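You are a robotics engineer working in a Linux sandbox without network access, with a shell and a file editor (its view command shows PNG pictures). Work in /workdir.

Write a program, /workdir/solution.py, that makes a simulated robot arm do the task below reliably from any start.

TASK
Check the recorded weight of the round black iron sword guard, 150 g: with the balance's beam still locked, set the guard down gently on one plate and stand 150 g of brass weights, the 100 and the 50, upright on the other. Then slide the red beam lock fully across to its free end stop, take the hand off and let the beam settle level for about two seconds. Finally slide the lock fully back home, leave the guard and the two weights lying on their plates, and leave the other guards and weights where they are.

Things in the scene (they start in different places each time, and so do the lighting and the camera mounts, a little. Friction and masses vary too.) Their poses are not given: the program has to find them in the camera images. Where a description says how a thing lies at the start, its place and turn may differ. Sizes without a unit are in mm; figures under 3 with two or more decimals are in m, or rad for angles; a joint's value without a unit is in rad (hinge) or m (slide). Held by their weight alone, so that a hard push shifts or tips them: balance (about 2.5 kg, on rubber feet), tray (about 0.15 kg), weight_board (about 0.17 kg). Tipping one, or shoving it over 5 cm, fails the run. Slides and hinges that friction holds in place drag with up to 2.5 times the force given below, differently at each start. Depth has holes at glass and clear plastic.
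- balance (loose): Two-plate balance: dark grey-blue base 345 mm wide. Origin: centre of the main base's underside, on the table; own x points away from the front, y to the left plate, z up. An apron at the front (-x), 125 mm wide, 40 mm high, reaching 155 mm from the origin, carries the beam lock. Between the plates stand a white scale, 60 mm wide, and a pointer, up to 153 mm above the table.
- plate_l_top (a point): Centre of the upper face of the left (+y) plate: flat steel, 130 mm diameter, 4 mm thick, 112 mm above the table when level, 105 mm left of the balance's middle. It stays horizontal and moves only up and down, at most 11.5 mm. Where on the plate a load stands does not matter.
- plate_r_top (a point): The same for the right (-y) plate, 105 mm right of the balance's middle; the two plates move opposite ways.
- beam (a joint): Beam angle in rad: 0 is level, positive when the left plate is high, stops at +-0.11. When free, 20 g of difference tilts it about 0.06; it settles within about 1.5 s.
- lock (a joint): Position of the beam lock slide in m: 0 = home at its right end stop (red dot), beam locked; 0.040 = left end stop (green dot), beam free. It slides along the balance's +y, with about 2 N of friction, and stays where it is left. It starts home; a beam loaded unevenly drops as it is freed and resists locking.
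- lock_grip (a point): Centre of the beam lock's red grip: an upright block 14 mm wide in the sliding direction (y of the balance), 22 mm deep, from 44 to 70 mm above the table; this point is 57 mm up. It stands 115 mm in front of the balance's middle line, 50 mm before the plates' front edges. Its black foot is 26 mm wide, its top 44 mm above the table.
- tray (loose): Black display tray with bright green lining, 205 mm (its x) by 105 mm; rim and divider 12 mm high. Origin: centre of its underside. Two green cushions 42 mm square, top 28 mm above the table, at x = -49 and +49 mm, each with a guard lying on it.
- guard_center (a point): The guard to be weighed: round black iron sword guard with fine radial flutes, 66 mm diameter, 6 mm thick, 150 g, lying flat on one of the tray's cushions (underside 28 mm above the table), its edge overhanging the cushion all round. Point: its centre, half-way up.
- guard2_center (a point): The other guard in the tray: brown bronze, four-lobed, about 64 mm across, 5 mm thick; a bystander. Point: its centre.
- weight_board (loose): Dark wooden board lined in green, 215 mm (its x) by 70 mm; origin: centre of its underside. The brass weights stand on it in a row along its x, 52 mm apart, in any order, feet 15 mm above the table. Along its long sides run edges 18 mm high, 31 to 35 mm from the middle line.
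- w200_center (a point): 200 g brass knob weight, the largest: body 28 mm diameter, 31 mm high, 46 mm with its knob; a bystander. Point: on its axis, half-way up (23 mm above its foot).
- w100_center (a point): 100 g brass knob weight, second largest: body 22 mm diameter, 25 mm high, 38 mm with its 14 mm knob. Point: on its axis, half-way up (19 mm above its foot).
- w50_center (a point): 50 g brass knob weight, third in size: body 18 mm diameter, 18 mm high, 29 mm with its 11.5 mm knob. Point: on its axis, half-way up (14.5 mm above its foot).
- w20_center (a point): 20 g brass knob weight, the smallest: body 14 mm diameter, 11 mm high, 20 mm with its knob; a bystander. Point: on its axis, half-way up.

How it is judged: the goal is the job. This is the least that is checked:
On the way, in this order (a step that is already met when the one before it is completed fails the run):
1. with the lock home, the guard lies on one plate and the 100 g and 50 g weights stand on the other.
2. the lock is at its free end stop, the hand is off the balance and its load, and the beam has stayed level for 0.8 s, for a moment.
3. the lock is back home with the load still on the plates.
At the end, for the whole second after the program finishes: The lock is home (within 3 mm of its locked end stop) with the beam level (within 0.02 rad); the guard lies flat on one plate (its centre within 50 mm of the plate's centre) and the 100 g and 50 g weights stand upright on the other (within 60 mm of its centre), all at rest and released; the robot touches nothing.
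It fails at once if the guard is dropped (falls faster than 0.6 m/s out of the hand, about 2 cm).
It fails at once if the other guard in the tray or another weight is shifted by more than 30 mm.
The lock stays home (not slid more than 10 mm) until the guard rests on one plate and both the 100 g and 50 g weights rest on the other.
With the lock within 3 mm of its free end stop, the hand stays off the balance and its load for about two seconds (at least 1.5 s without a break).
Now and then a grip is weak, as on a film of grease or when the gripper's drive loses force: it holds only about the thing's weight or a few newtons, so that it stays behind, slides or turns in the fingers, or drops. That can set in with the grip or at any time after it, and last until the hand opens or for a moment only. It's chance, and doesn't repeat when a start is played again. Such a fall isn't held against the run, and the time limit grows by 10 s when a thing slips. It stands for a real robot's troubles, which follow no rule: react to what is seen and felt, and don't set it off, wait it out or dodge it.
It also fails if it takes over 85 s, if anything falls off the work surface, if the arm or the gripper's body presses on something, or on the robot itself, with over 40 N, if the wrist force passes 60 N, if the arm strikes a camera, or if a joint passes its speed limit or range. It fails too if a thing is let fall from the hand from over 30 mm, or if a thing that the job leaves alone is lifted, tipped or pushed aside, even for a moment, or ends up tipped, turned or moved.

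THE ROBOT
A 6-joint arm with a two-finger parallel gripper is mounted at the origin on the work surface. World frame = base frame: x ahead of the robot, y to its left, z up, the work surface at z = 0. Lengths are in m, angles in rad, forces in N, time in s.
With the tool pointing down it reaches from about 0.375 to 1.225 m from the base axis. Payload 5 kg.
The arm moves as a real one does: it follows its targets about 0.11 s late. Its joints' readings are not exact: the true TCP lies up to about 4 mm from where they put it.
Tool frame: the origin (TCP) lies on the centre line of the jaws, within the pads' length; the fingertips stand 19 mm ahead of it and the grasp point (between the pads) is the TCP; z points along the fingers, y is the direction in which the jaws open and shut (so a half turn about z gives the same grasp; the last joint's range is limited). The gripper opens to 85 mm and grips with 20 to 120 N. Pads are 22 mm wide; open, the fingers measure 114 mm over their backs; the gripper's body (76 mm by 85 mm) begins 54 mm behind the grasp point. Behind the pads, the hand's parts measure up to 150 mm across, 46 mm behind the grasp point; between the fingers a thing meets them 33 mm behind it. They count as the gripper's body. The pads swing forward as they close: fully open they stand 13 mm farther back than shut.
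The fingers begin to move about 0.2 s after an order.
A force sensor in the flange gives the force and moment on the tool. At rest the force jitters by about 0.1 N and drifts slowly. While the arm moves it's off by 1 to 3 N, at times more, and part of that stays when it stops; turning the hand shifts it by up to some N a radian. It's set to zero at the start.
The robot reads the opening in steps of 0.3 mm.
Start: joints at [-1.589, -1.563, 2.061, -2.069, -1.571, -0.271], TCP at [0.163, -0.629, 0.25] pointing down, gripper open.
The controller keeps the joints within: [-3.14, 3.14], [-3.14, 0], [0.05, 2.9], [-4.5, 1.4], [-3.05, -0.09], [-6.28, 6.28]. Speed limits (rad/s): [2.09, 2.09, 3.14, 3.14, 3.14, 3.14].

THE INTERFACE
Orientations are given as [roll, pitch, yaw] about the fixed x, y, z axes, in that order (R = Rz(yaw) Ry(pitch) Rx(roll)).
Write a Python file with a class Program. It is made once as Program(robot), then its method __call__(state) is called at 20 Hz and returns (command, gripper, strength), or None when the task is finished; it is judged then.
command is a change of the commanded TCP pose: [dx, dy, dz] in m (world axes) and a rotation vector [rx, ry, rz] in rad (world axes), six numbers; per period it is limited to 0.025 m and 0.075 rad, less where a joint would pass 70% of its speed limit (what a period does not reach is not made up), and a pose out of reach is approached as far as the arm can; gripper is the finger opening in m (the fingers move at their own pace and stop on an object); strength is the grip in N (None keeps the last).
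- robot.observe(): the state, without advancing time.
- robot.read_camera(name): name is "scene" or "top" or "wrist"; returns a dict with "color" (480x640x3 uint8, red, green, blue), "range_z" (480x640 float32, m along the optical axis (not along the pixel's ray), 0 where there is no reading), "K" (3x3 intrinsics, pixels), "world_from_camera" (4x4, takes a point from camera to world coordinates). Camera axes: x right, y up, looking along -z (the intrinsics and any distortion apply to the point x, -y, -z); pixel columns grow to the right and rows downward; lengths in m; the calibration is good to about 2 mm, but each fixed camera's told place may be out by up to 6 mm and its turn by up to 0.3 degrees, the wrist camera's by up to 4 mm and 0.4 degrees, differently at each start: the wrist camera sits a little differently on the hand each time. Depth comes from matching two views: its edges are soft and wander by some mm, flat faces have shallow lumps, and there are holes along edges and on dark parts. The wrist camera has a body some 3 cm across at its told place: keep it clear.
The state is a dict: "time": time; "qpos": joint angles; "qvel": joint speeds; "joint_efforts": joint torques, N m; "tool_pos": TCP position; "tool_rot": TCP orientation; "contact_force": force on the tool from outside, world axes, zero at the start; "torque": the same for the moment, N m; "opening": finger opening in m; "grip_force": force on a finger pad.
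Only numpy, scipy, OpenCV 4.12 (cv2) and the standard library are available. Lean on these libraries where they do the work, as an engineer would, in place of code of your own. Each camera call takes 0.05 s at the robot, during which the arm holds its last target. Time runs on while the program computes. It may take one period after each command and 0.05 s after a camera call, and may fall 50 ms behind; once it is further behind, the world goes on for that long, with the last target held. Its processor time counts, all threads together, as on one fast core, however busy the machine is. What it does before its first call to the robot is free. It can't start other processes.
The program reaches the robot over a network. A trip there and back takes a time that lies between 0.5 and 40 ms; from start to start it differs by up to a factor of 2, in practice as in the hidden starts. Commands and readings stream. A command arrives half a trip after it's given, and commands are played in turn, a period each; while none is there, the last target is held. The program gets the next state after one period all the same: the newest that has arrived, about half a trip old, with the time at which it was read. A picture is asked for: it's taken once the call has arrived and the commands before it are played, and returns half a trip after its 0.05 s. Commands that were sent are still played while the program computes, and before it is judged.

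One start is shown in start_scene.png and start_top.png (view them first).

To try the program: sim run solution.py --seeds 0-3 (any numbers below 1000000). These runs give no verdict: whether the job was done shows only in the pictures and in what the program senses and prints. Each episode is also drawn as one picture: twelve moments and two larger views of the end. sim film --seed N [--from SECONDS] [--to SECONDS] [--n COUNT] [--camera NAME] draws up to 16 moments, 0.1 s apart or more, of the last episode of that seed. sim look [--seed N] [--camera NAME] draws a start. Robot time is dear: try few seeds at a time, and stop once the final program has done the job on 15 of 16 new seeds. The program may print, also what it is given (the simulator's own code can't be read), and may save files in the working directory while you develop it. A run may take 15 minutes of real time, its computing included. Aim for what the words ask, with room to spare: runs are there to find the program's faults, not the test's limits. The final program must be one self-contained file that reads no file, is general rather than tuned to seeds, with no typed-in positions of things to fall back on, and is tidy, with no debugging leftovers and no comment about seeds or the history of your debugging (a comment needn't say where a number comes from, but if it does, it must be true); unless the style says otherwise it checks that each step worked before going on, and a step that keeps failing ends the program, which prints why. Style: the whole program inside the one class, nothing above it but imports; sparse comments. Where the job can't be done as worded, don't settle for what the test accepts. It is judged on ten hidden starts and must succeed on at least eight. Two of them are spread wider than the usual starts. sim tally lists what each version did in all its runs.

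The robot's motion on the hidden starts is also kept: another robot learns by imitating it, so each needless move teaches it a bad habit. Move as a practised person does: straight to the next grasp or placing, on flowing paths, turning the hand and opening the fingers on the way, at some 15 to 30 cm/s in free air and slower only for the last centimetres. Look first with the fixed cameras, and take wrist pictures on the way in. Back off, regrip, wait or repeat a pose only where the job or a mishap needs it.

View /workdir/start_scene.png

View /workdir/start_top.png

```bash
cd /workdir; ls -la; sim --help; sim run --help; sim look --help; sim film --help; nproc; python3 -c "import matplotlib; print(1)"
```

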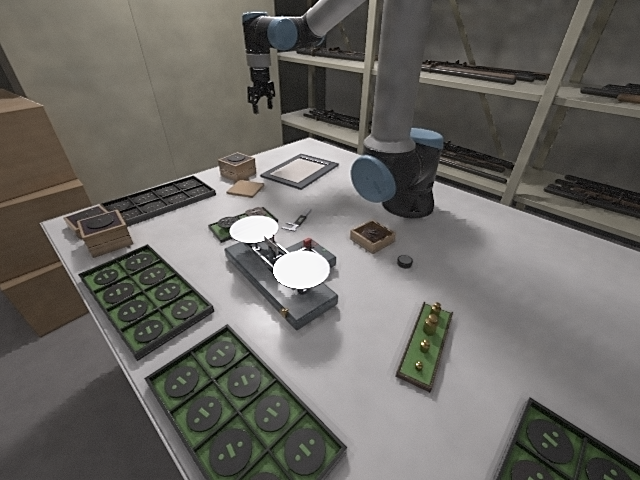

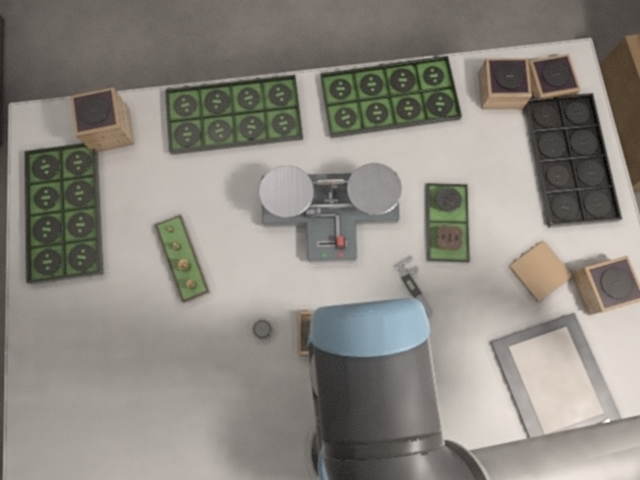

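```text
total 824
drwxr-xr-x  3 agent agent   4096 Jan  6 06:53 .
drwxr-xr-x 23 root  root    4096 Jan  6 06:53 ..
drwxr-xr-x  2 agent agent   4096 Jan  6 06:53 pics
-rw-r--r--  1 agent agent 456793 Jan  1  1970 start_scene.png
-rw-r--r--  1 agent agent 371256 Jan  1  1970 start_top.png
usage: sim [-h] {run,look,film,tally} ...

positional arguments:
  {run,look,film,tally}

options:
  -h, --help            show this help message and exit
usage: sim run [-h] [--seeds SEEDS] [--film] program

positional arguments:
  program

options:
  -h, --help     show this help message and exit
  --seeds SEEDS
  --film
usage: sim look [-h] [--seed SEED] [--camera CAMERA]

options:
  -h, --help       show this help message and exit
  --seed SEED
  --camera CAMERA
usage: sim film [-h] [--seed SEED] [--from START] [--to STOP] [--n N]
                [--camera CAMERA]

options:
  -h, --help       show this help message and exit
  --seed SEED
  --from START
  --to STOP
  --n N
  --camera CAMERA
4
Traceback (most recent call last):
  File "<string>", line 1, in <module>
    import matplotlib; print(1)
    ^^^^^^^^^^^^^^^^^
ModuleNotFoundError: No module named 'matplotlib'
```

```bash
cd /workdir; mkdir -p data; cat > dump.py <<'E'
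import numpy as np, pickle, os, time
class Program:
    def __init__(s, robot):
        s.r=robot
    def __call__(s, st):
        d={n:s.r.read_camera(n) for n in ("top","scene","wrist")}
        d['top2']=s.r.read_camera('top')
        d['st']=st
        fn='data/d_%d.pkl'%int(time.time()*1000)
        pickle.dump(d,open(fn,'wb')); print(fn, st)
        for n in ("top","scene","wrist"): print(n,d[n]['K'],d[n]['world_from_camera'],d[n].keys())
        return None
E
sim run dump.py --seeds 0-0; ls pics data
```

```text
seed 0: ran (1.62 s)
  peaks (forces smoothed over 0.04 s; joint_speed as a share of its limit): {'wrist_N': 0.03, 'joint_speed': 0.0}
  printed:
    data/d_1799218408058.pkl {'time': 0.0, 'qpos': array([-1.58900551, -1.56330286,  2.06121043, -2.06879795, -1.5708005 ,
           -0.27101421]), 'qvel': array([ 0.00042378, -0.00018236, -0.00088753, -0.00035695, -0.00060543,
           -0.00015409]), 'joint_efforts': array([-8.66239812e-04, -4.21665423e+01, -4.14545363e+01, -4.13311546e+00,
           -8.19175116e-03,  2.22701166e-03]), 'tool_pos': array([ 0.16256642, -0.62935466,  0.25034121]), 'tool_rot': array([ 3.14156345e+00, -8.95114730e-05, -1.31799129e+00]), 'contact_force': array([0., 0., 0.]), 'torque': array([-3.11766288e-05, -4.38665128e-04,  2.65353098e-04]), 'grip_force': 0.0, 'opening': 0.085408}
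    top [[552.21929954   0.         322.92907396]
     [  0.         552.21929954 239.17670323]
     [  0.           0.           1.        ]] [[ 2.05272232e-02  9.75350391e-01 -2.19704911e-01  1.83079673e-01]
     [-9.99782282e-01  2.08483716e-02 -8.56997867e-04  1.64563970e-02]
     [ 3.74461642e-03  2.19674669e-01  9.75565999e-01  1.36321701e+00]
     [ 0.00000000e+00  0.00000000e+00  0.00000000e+00  1.00000000e+00]] dict_keys(['color', 'range_z', 'K', 'world_from_camera'])
    scene [[318.49075719   0.         321.81115702]
     [  0.         318.49075719 239.34889999]
     [  0.           0.           1.        ]] [[-0.65670014 -0.45255388  0.60327433  0.976358  ]
     [ 0.75411346 -0.40212009  0.51924207  0.45560656]
     [ 0.00760371  0.79592363  0.60534929  0.59921215]
     [ 0.          0.          0.          1.        ]] dict_keys(['color', 'range_z', 'K', 'world_from_camera'])
    wrist [[416.13591109   0.         320.20809815]
     [  0.         416.13591109 239.06060457]
     [  0.           0.           1.        ]] [[-9.68394377e-01  2.38775365e-01  7.21016989e-02  1.83684025e-01]
     [-2.49423413e-01 -9.27674043e-01 -2.77864772e-01 -6.98974125e-01]
     [ 5.39612116e-04 -2.87066535e-01  9.57910493e-01  3.73265677e-01]
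     [ 0.00000000e+00  0.00000000e+00  0.00000000e+00  1.00000000e+00]] dict_keys(['color', 'range_z', 'K', 'world_from_camera'])
1 run
data:
d_1799218408058.pkl

pics:
```

```bash
cd /workdir; mv data/d_*.pkl data/s0.pkl; sed -i 's/for n in ("top","scene","wrist"): print.*/pass/; s/print(fn, st)/print(fn)/' dump.py; for i in $(seq 1 15); do sim run dump.py --seeds $i-$i >/dev/null; mv data/d_*.pkl data/s$i.pkl; done; ls . pics data
cat > v.py <<'E'
import pickle,cv2,numpy as np
D=[pickle.load(open(f'data/s{i}.pkl','rb')) for i in range(16)]
for n in ('top','scene'):
  for k in range(2):
    im=[cv2.putText(d[n]['color'][...,::-1].copy(),str(i+8*k),(5,25),0,1,(0,0,255),2) for i,d in enumerate(D[8*k:8*k+8])]
    im.append(im[0]*0)
    cv2.imwrite(f'pics/{n}{k}.png',np.vstack([np.hstack(im[i*3:i*3+3]) for i in range(3)]))
E
python3 v.py
```

View /workdir/pics/top0.png

View /workdir/pics/top1.png

View /workdir/pics/scene0.png

```text
.:
data
dump.py
pics
start_scene.png
start_top.png

data:
s0.pkl
s1.pkl
s10.pkl
s11.pkl
s12.pkl
s13.pkl
s14.pkl
s15.pkl
s2.pkl
s3.pkl
s4.pkl
s5.pkl
s6.pkl
s7.pkl
s8.pkl
s9.pkl

pics:
```

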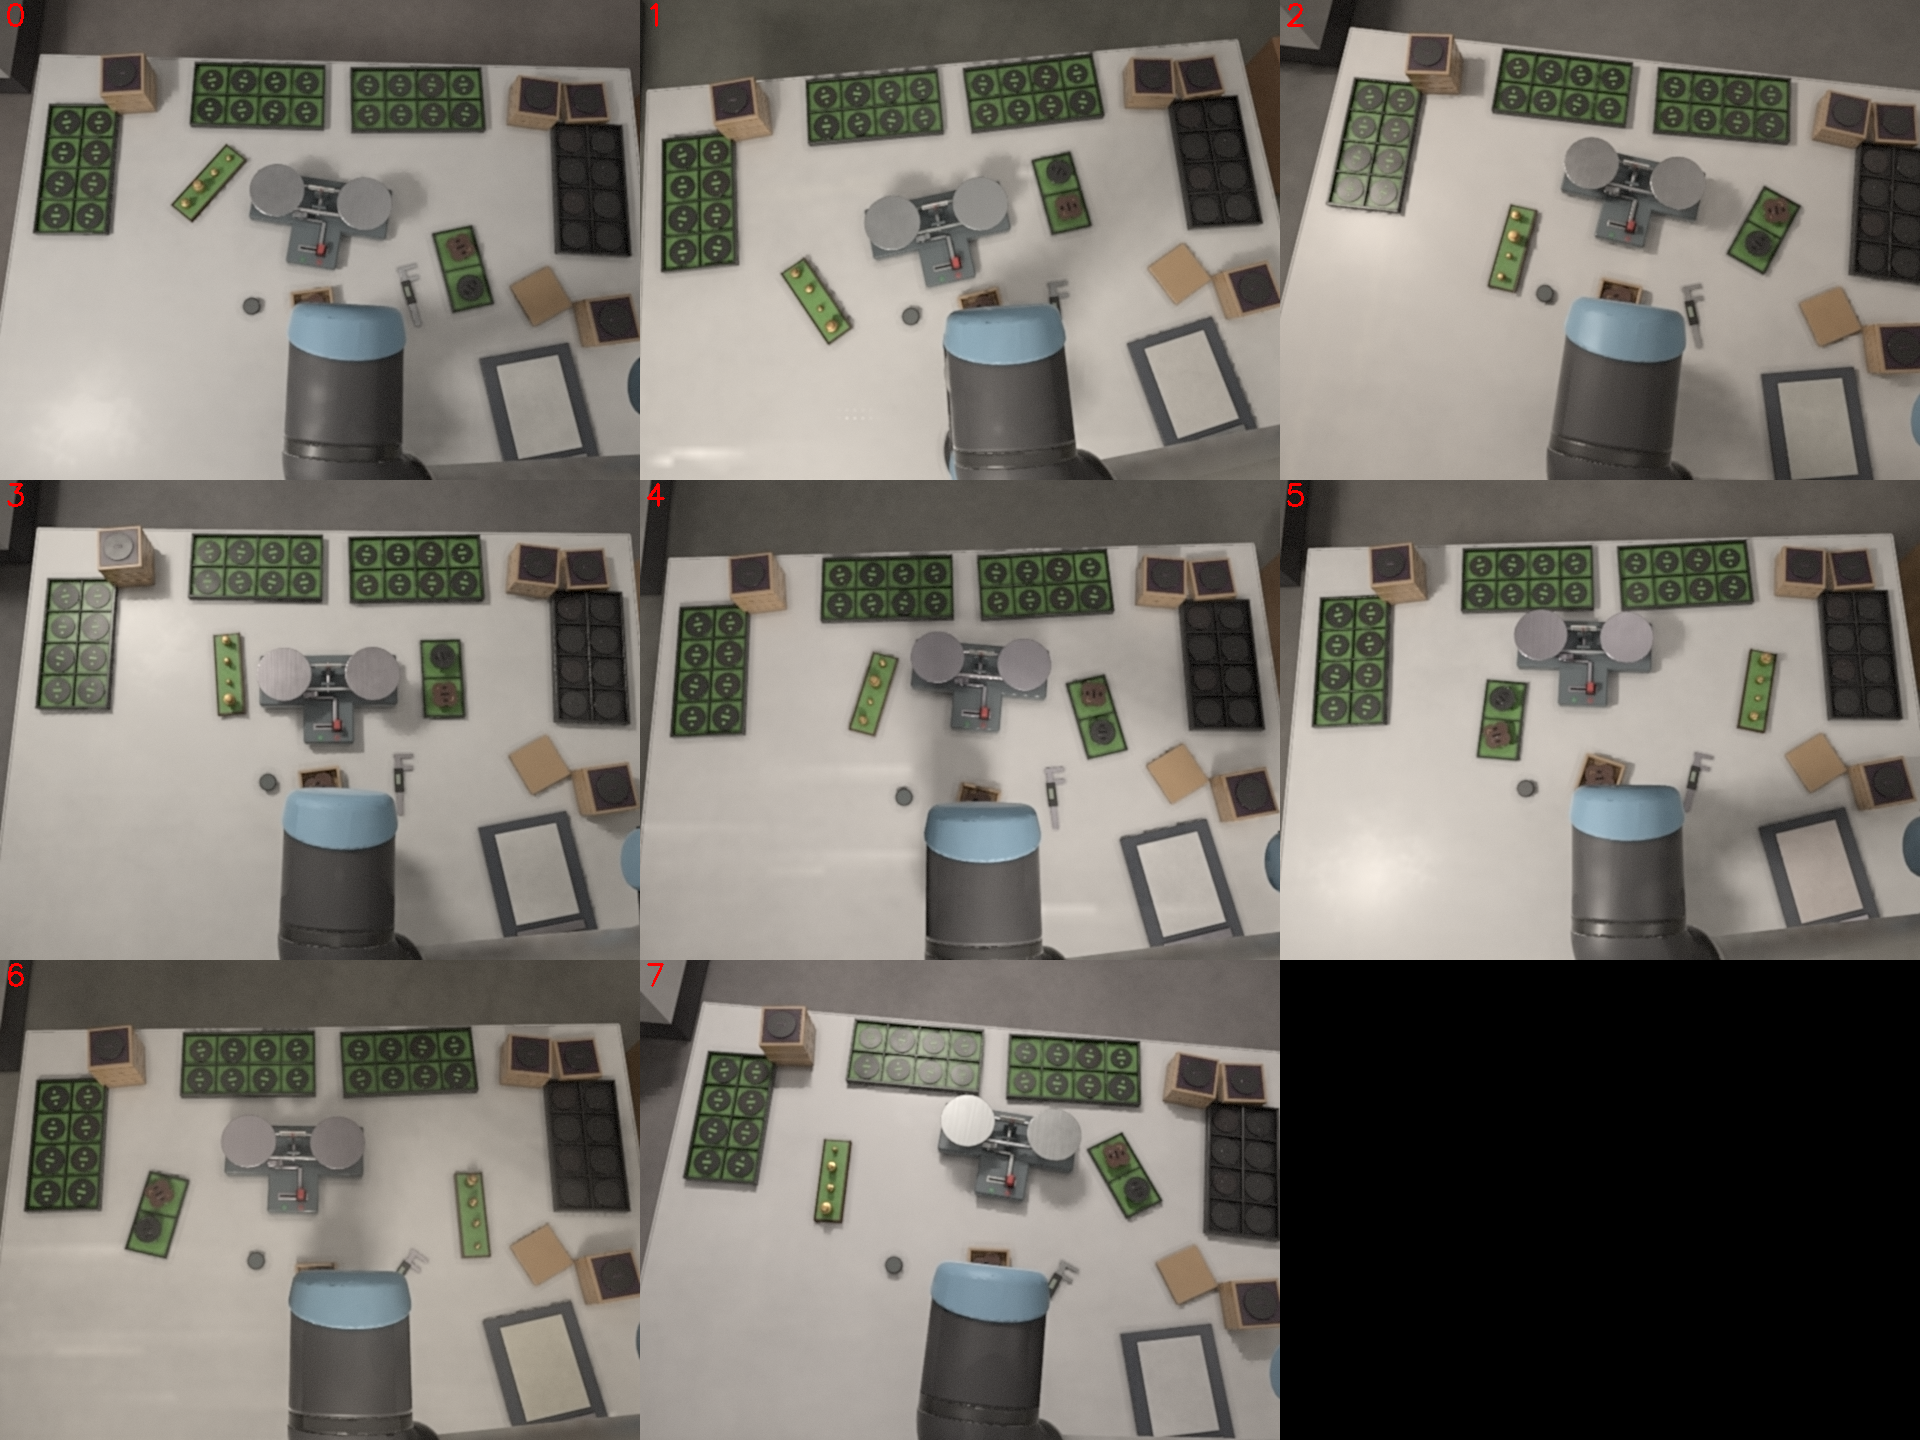

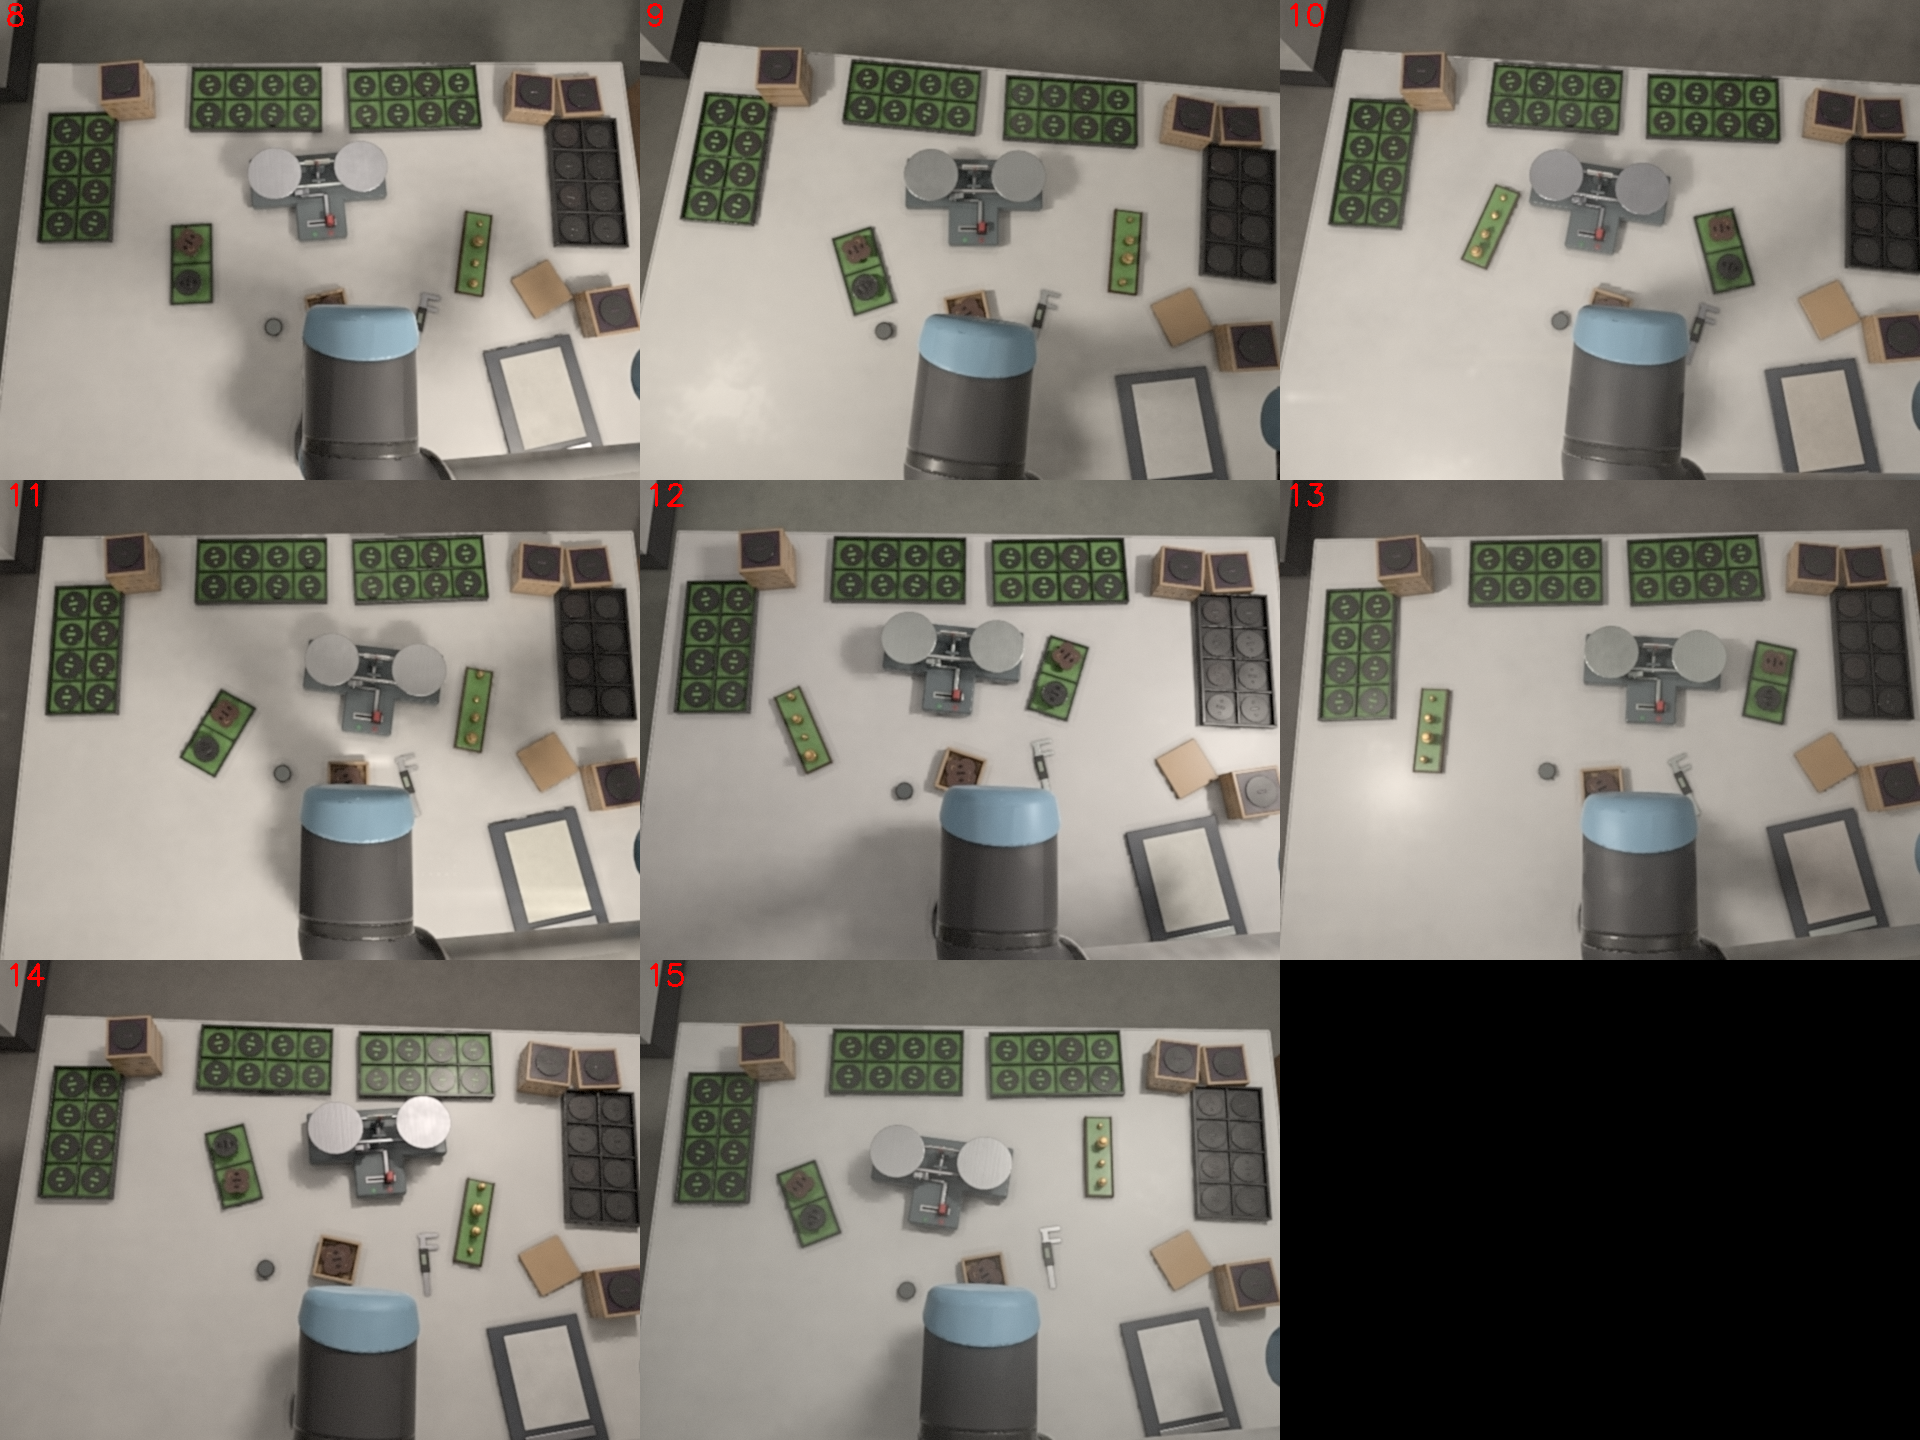

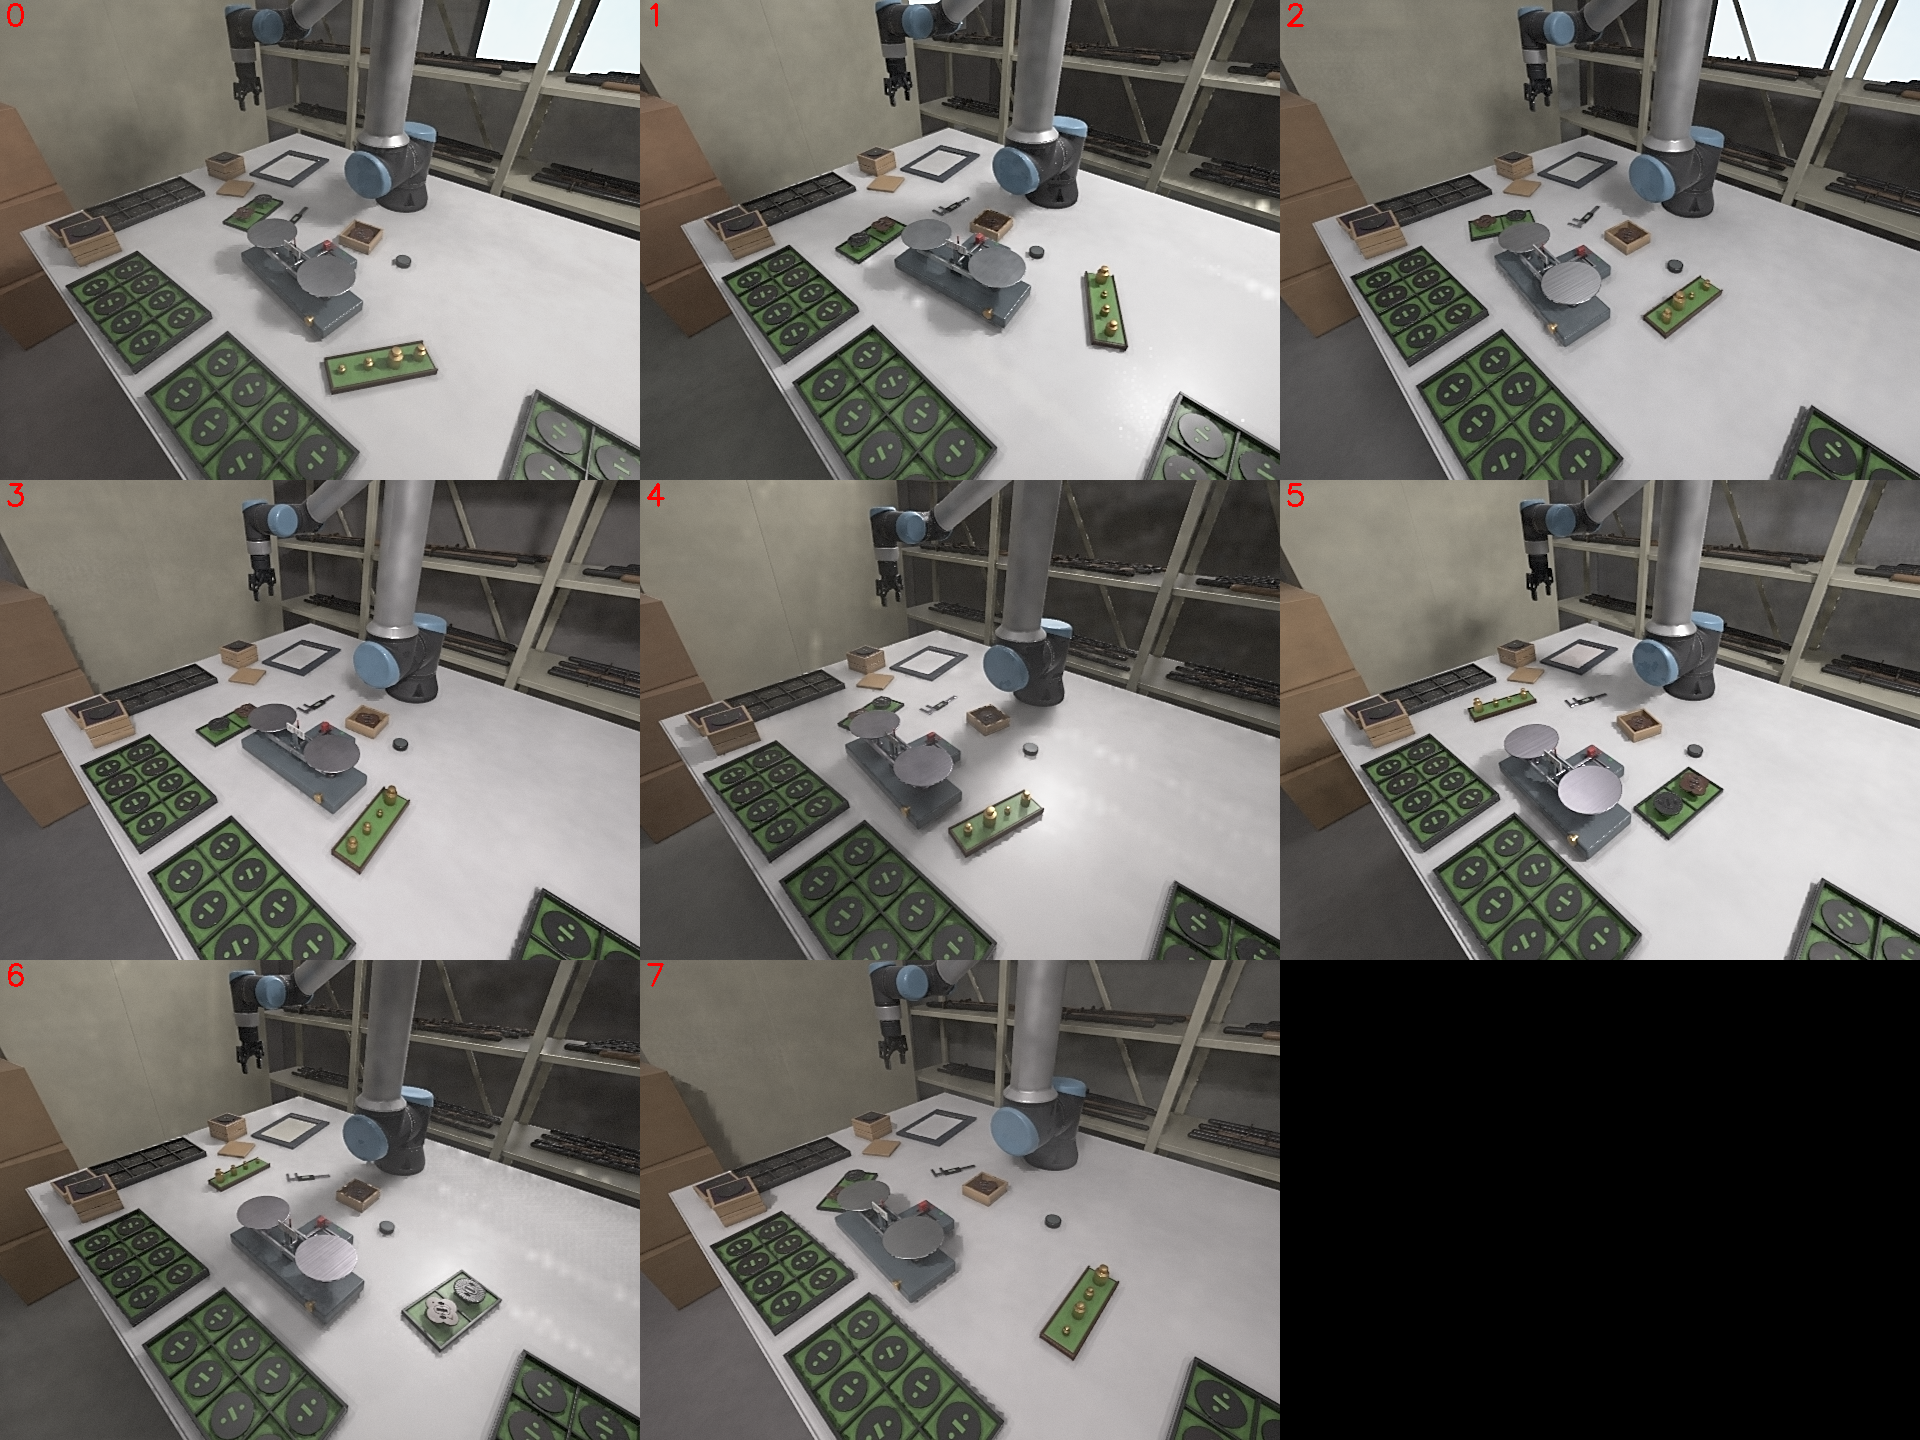

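```bash
cd /workdir; cat > u.py <<'E'
import pickle,cv2,numpy as np
from scipy.spatial.transform import Rotation as Rot
def load(i): return pickle.load(open(f'data/s{i}.pkl','rb'))
def cloud(c):
    K=c['K'];T=c['world_from_camera'];z=c['range_z']
    v,u=np.mgrid[:480,:640]
    p=np.stack([(u-K[0,2])/K[0,0]*z,-(v-K[1,2])/K[1,1]*z,-z],-1)
    P=p@T[:3,:3].T+T[:3,3]; P[z==0]=np.nan
    return P
def hm(P,lo=-.01,hi=.14):
    h=np.clip((np.nan_to_num(P[...,2],nan=lo)-lo)/(hi-lo),0,1)
    im=cv2.applyColorMap((h*255).astype(np.uint8),cv2.COLORMAP_TURBO); im[np.isnan(P[...,2])]=0
    return im
E
cat > v.py <<'E'
from u import *
rows=[]
for i in (0,3,7):
    d=load(i);c=d['top'];P=cloud(c)
    f=lambda a:cv2.resize(a[100:330,150:510],None,fx=2.6,fy=2.6,interpolation=cv2.INTER_NEAREST)
    rows.append(np.hstack([f(c['color'][...,::-1]),f(hm(P))]))
cv2.imwrite('pics/a.png',np.vstack(rows))
d=load(0);c=d['wrist']
cv2.imwrite('pics/b.png',np.hstack([c['color'][...,::-1],hm(cloud(c),-.01,.3)]))
for i in range(16):
    d=load(i);st=d['st'];R=Rot.from_euler('xyz',st['tool_rot']).as_matrix();T=d['wrist']['world_from_camera']
    print(i,(R.T@(T[:3,3]-st['tool_pos'])).round(4),Rot.from_matrix(R.T@T[:3,:3]).as_euler('xyz',True).round(1),d['wrist']['K'][0,0].round(1), d['scene']['world_from_camera'][:3,3].round(3))
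E
python3 v.py
```

View /workdir/pics/a.png

View /workdir/pics/b.png

```text
0 [ 0.0727 -0.003  -0.1229] [163.3   0.   90. ] 416.1 [0.976 0.456 0.599]
1 [ 0.0727 -0.003  -0.1229] [163.3   0.   90. ] 416.1 [0.961 0.476 0.6  ]
2 [ 0.0727 -0.003  -0.1229] [163.3   0.   90. ] 416.1 [0.949 0.482 0.594]
3 [ 0.0727 -0.003  -0.1229] [163.3   0.   90. ] 416.1 [0.966 0.482 0.594]
4 [ 0.0727 -0.003  -0.1229] [163.3   0.   90. ] 416.1 [0.989 0.472 0.589]
5 [ 0.0727 -0.003  -0.1229] [163.3   0.   90. ] 416.1 [0.989 0.477 0.596]
6 [ 0.0727 -0.003  -0.1229] [163.3   0.   90. ] 416.1 [0.978 0.484 0.604]
7 [ 0.0727 -0.003  -0.1229] [163.3   0.   90. ] 416.1 [0.952 0.462 0.574]
8 [ 0.0727 -0.003  -0.1229] [163.3   0.   90. ] 416.1 [0.976 0.495 0.593]
9 [ 0.0727 -0.003  -0.1229] [163.3   0.   90. ] 416.1 [0.948 0.476 0.603]
10 [ 0.0727 -0.003  -0.1229] [163.3   0.   90. ] 416.1 [0.987 0.469 0.577]
11 [ 0.0727 -0.003  -0.1229] [163.3   0.   90. ] 416.1 [0.958 0.471 0.607]
12 [ 0.0727 -0.003  -0.1229] [163.3   0.   90. ] 416.1 [0.989 0.486 0.579]
13 [ 0.0727 -0.003  -0.1229] [163.3   0.   90. ] 416.1 [0.949 0.488 0.576]
14 [ 0.0727 -0.003  -0.1229] [163.3   0.   90. ] 416.1 [0.951 0.494 0.612]
15 [ 0.0727 -0.003  -0.1229] [163.3   0.   90. ] 416.1 [0.958 0.466 0.569]
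```

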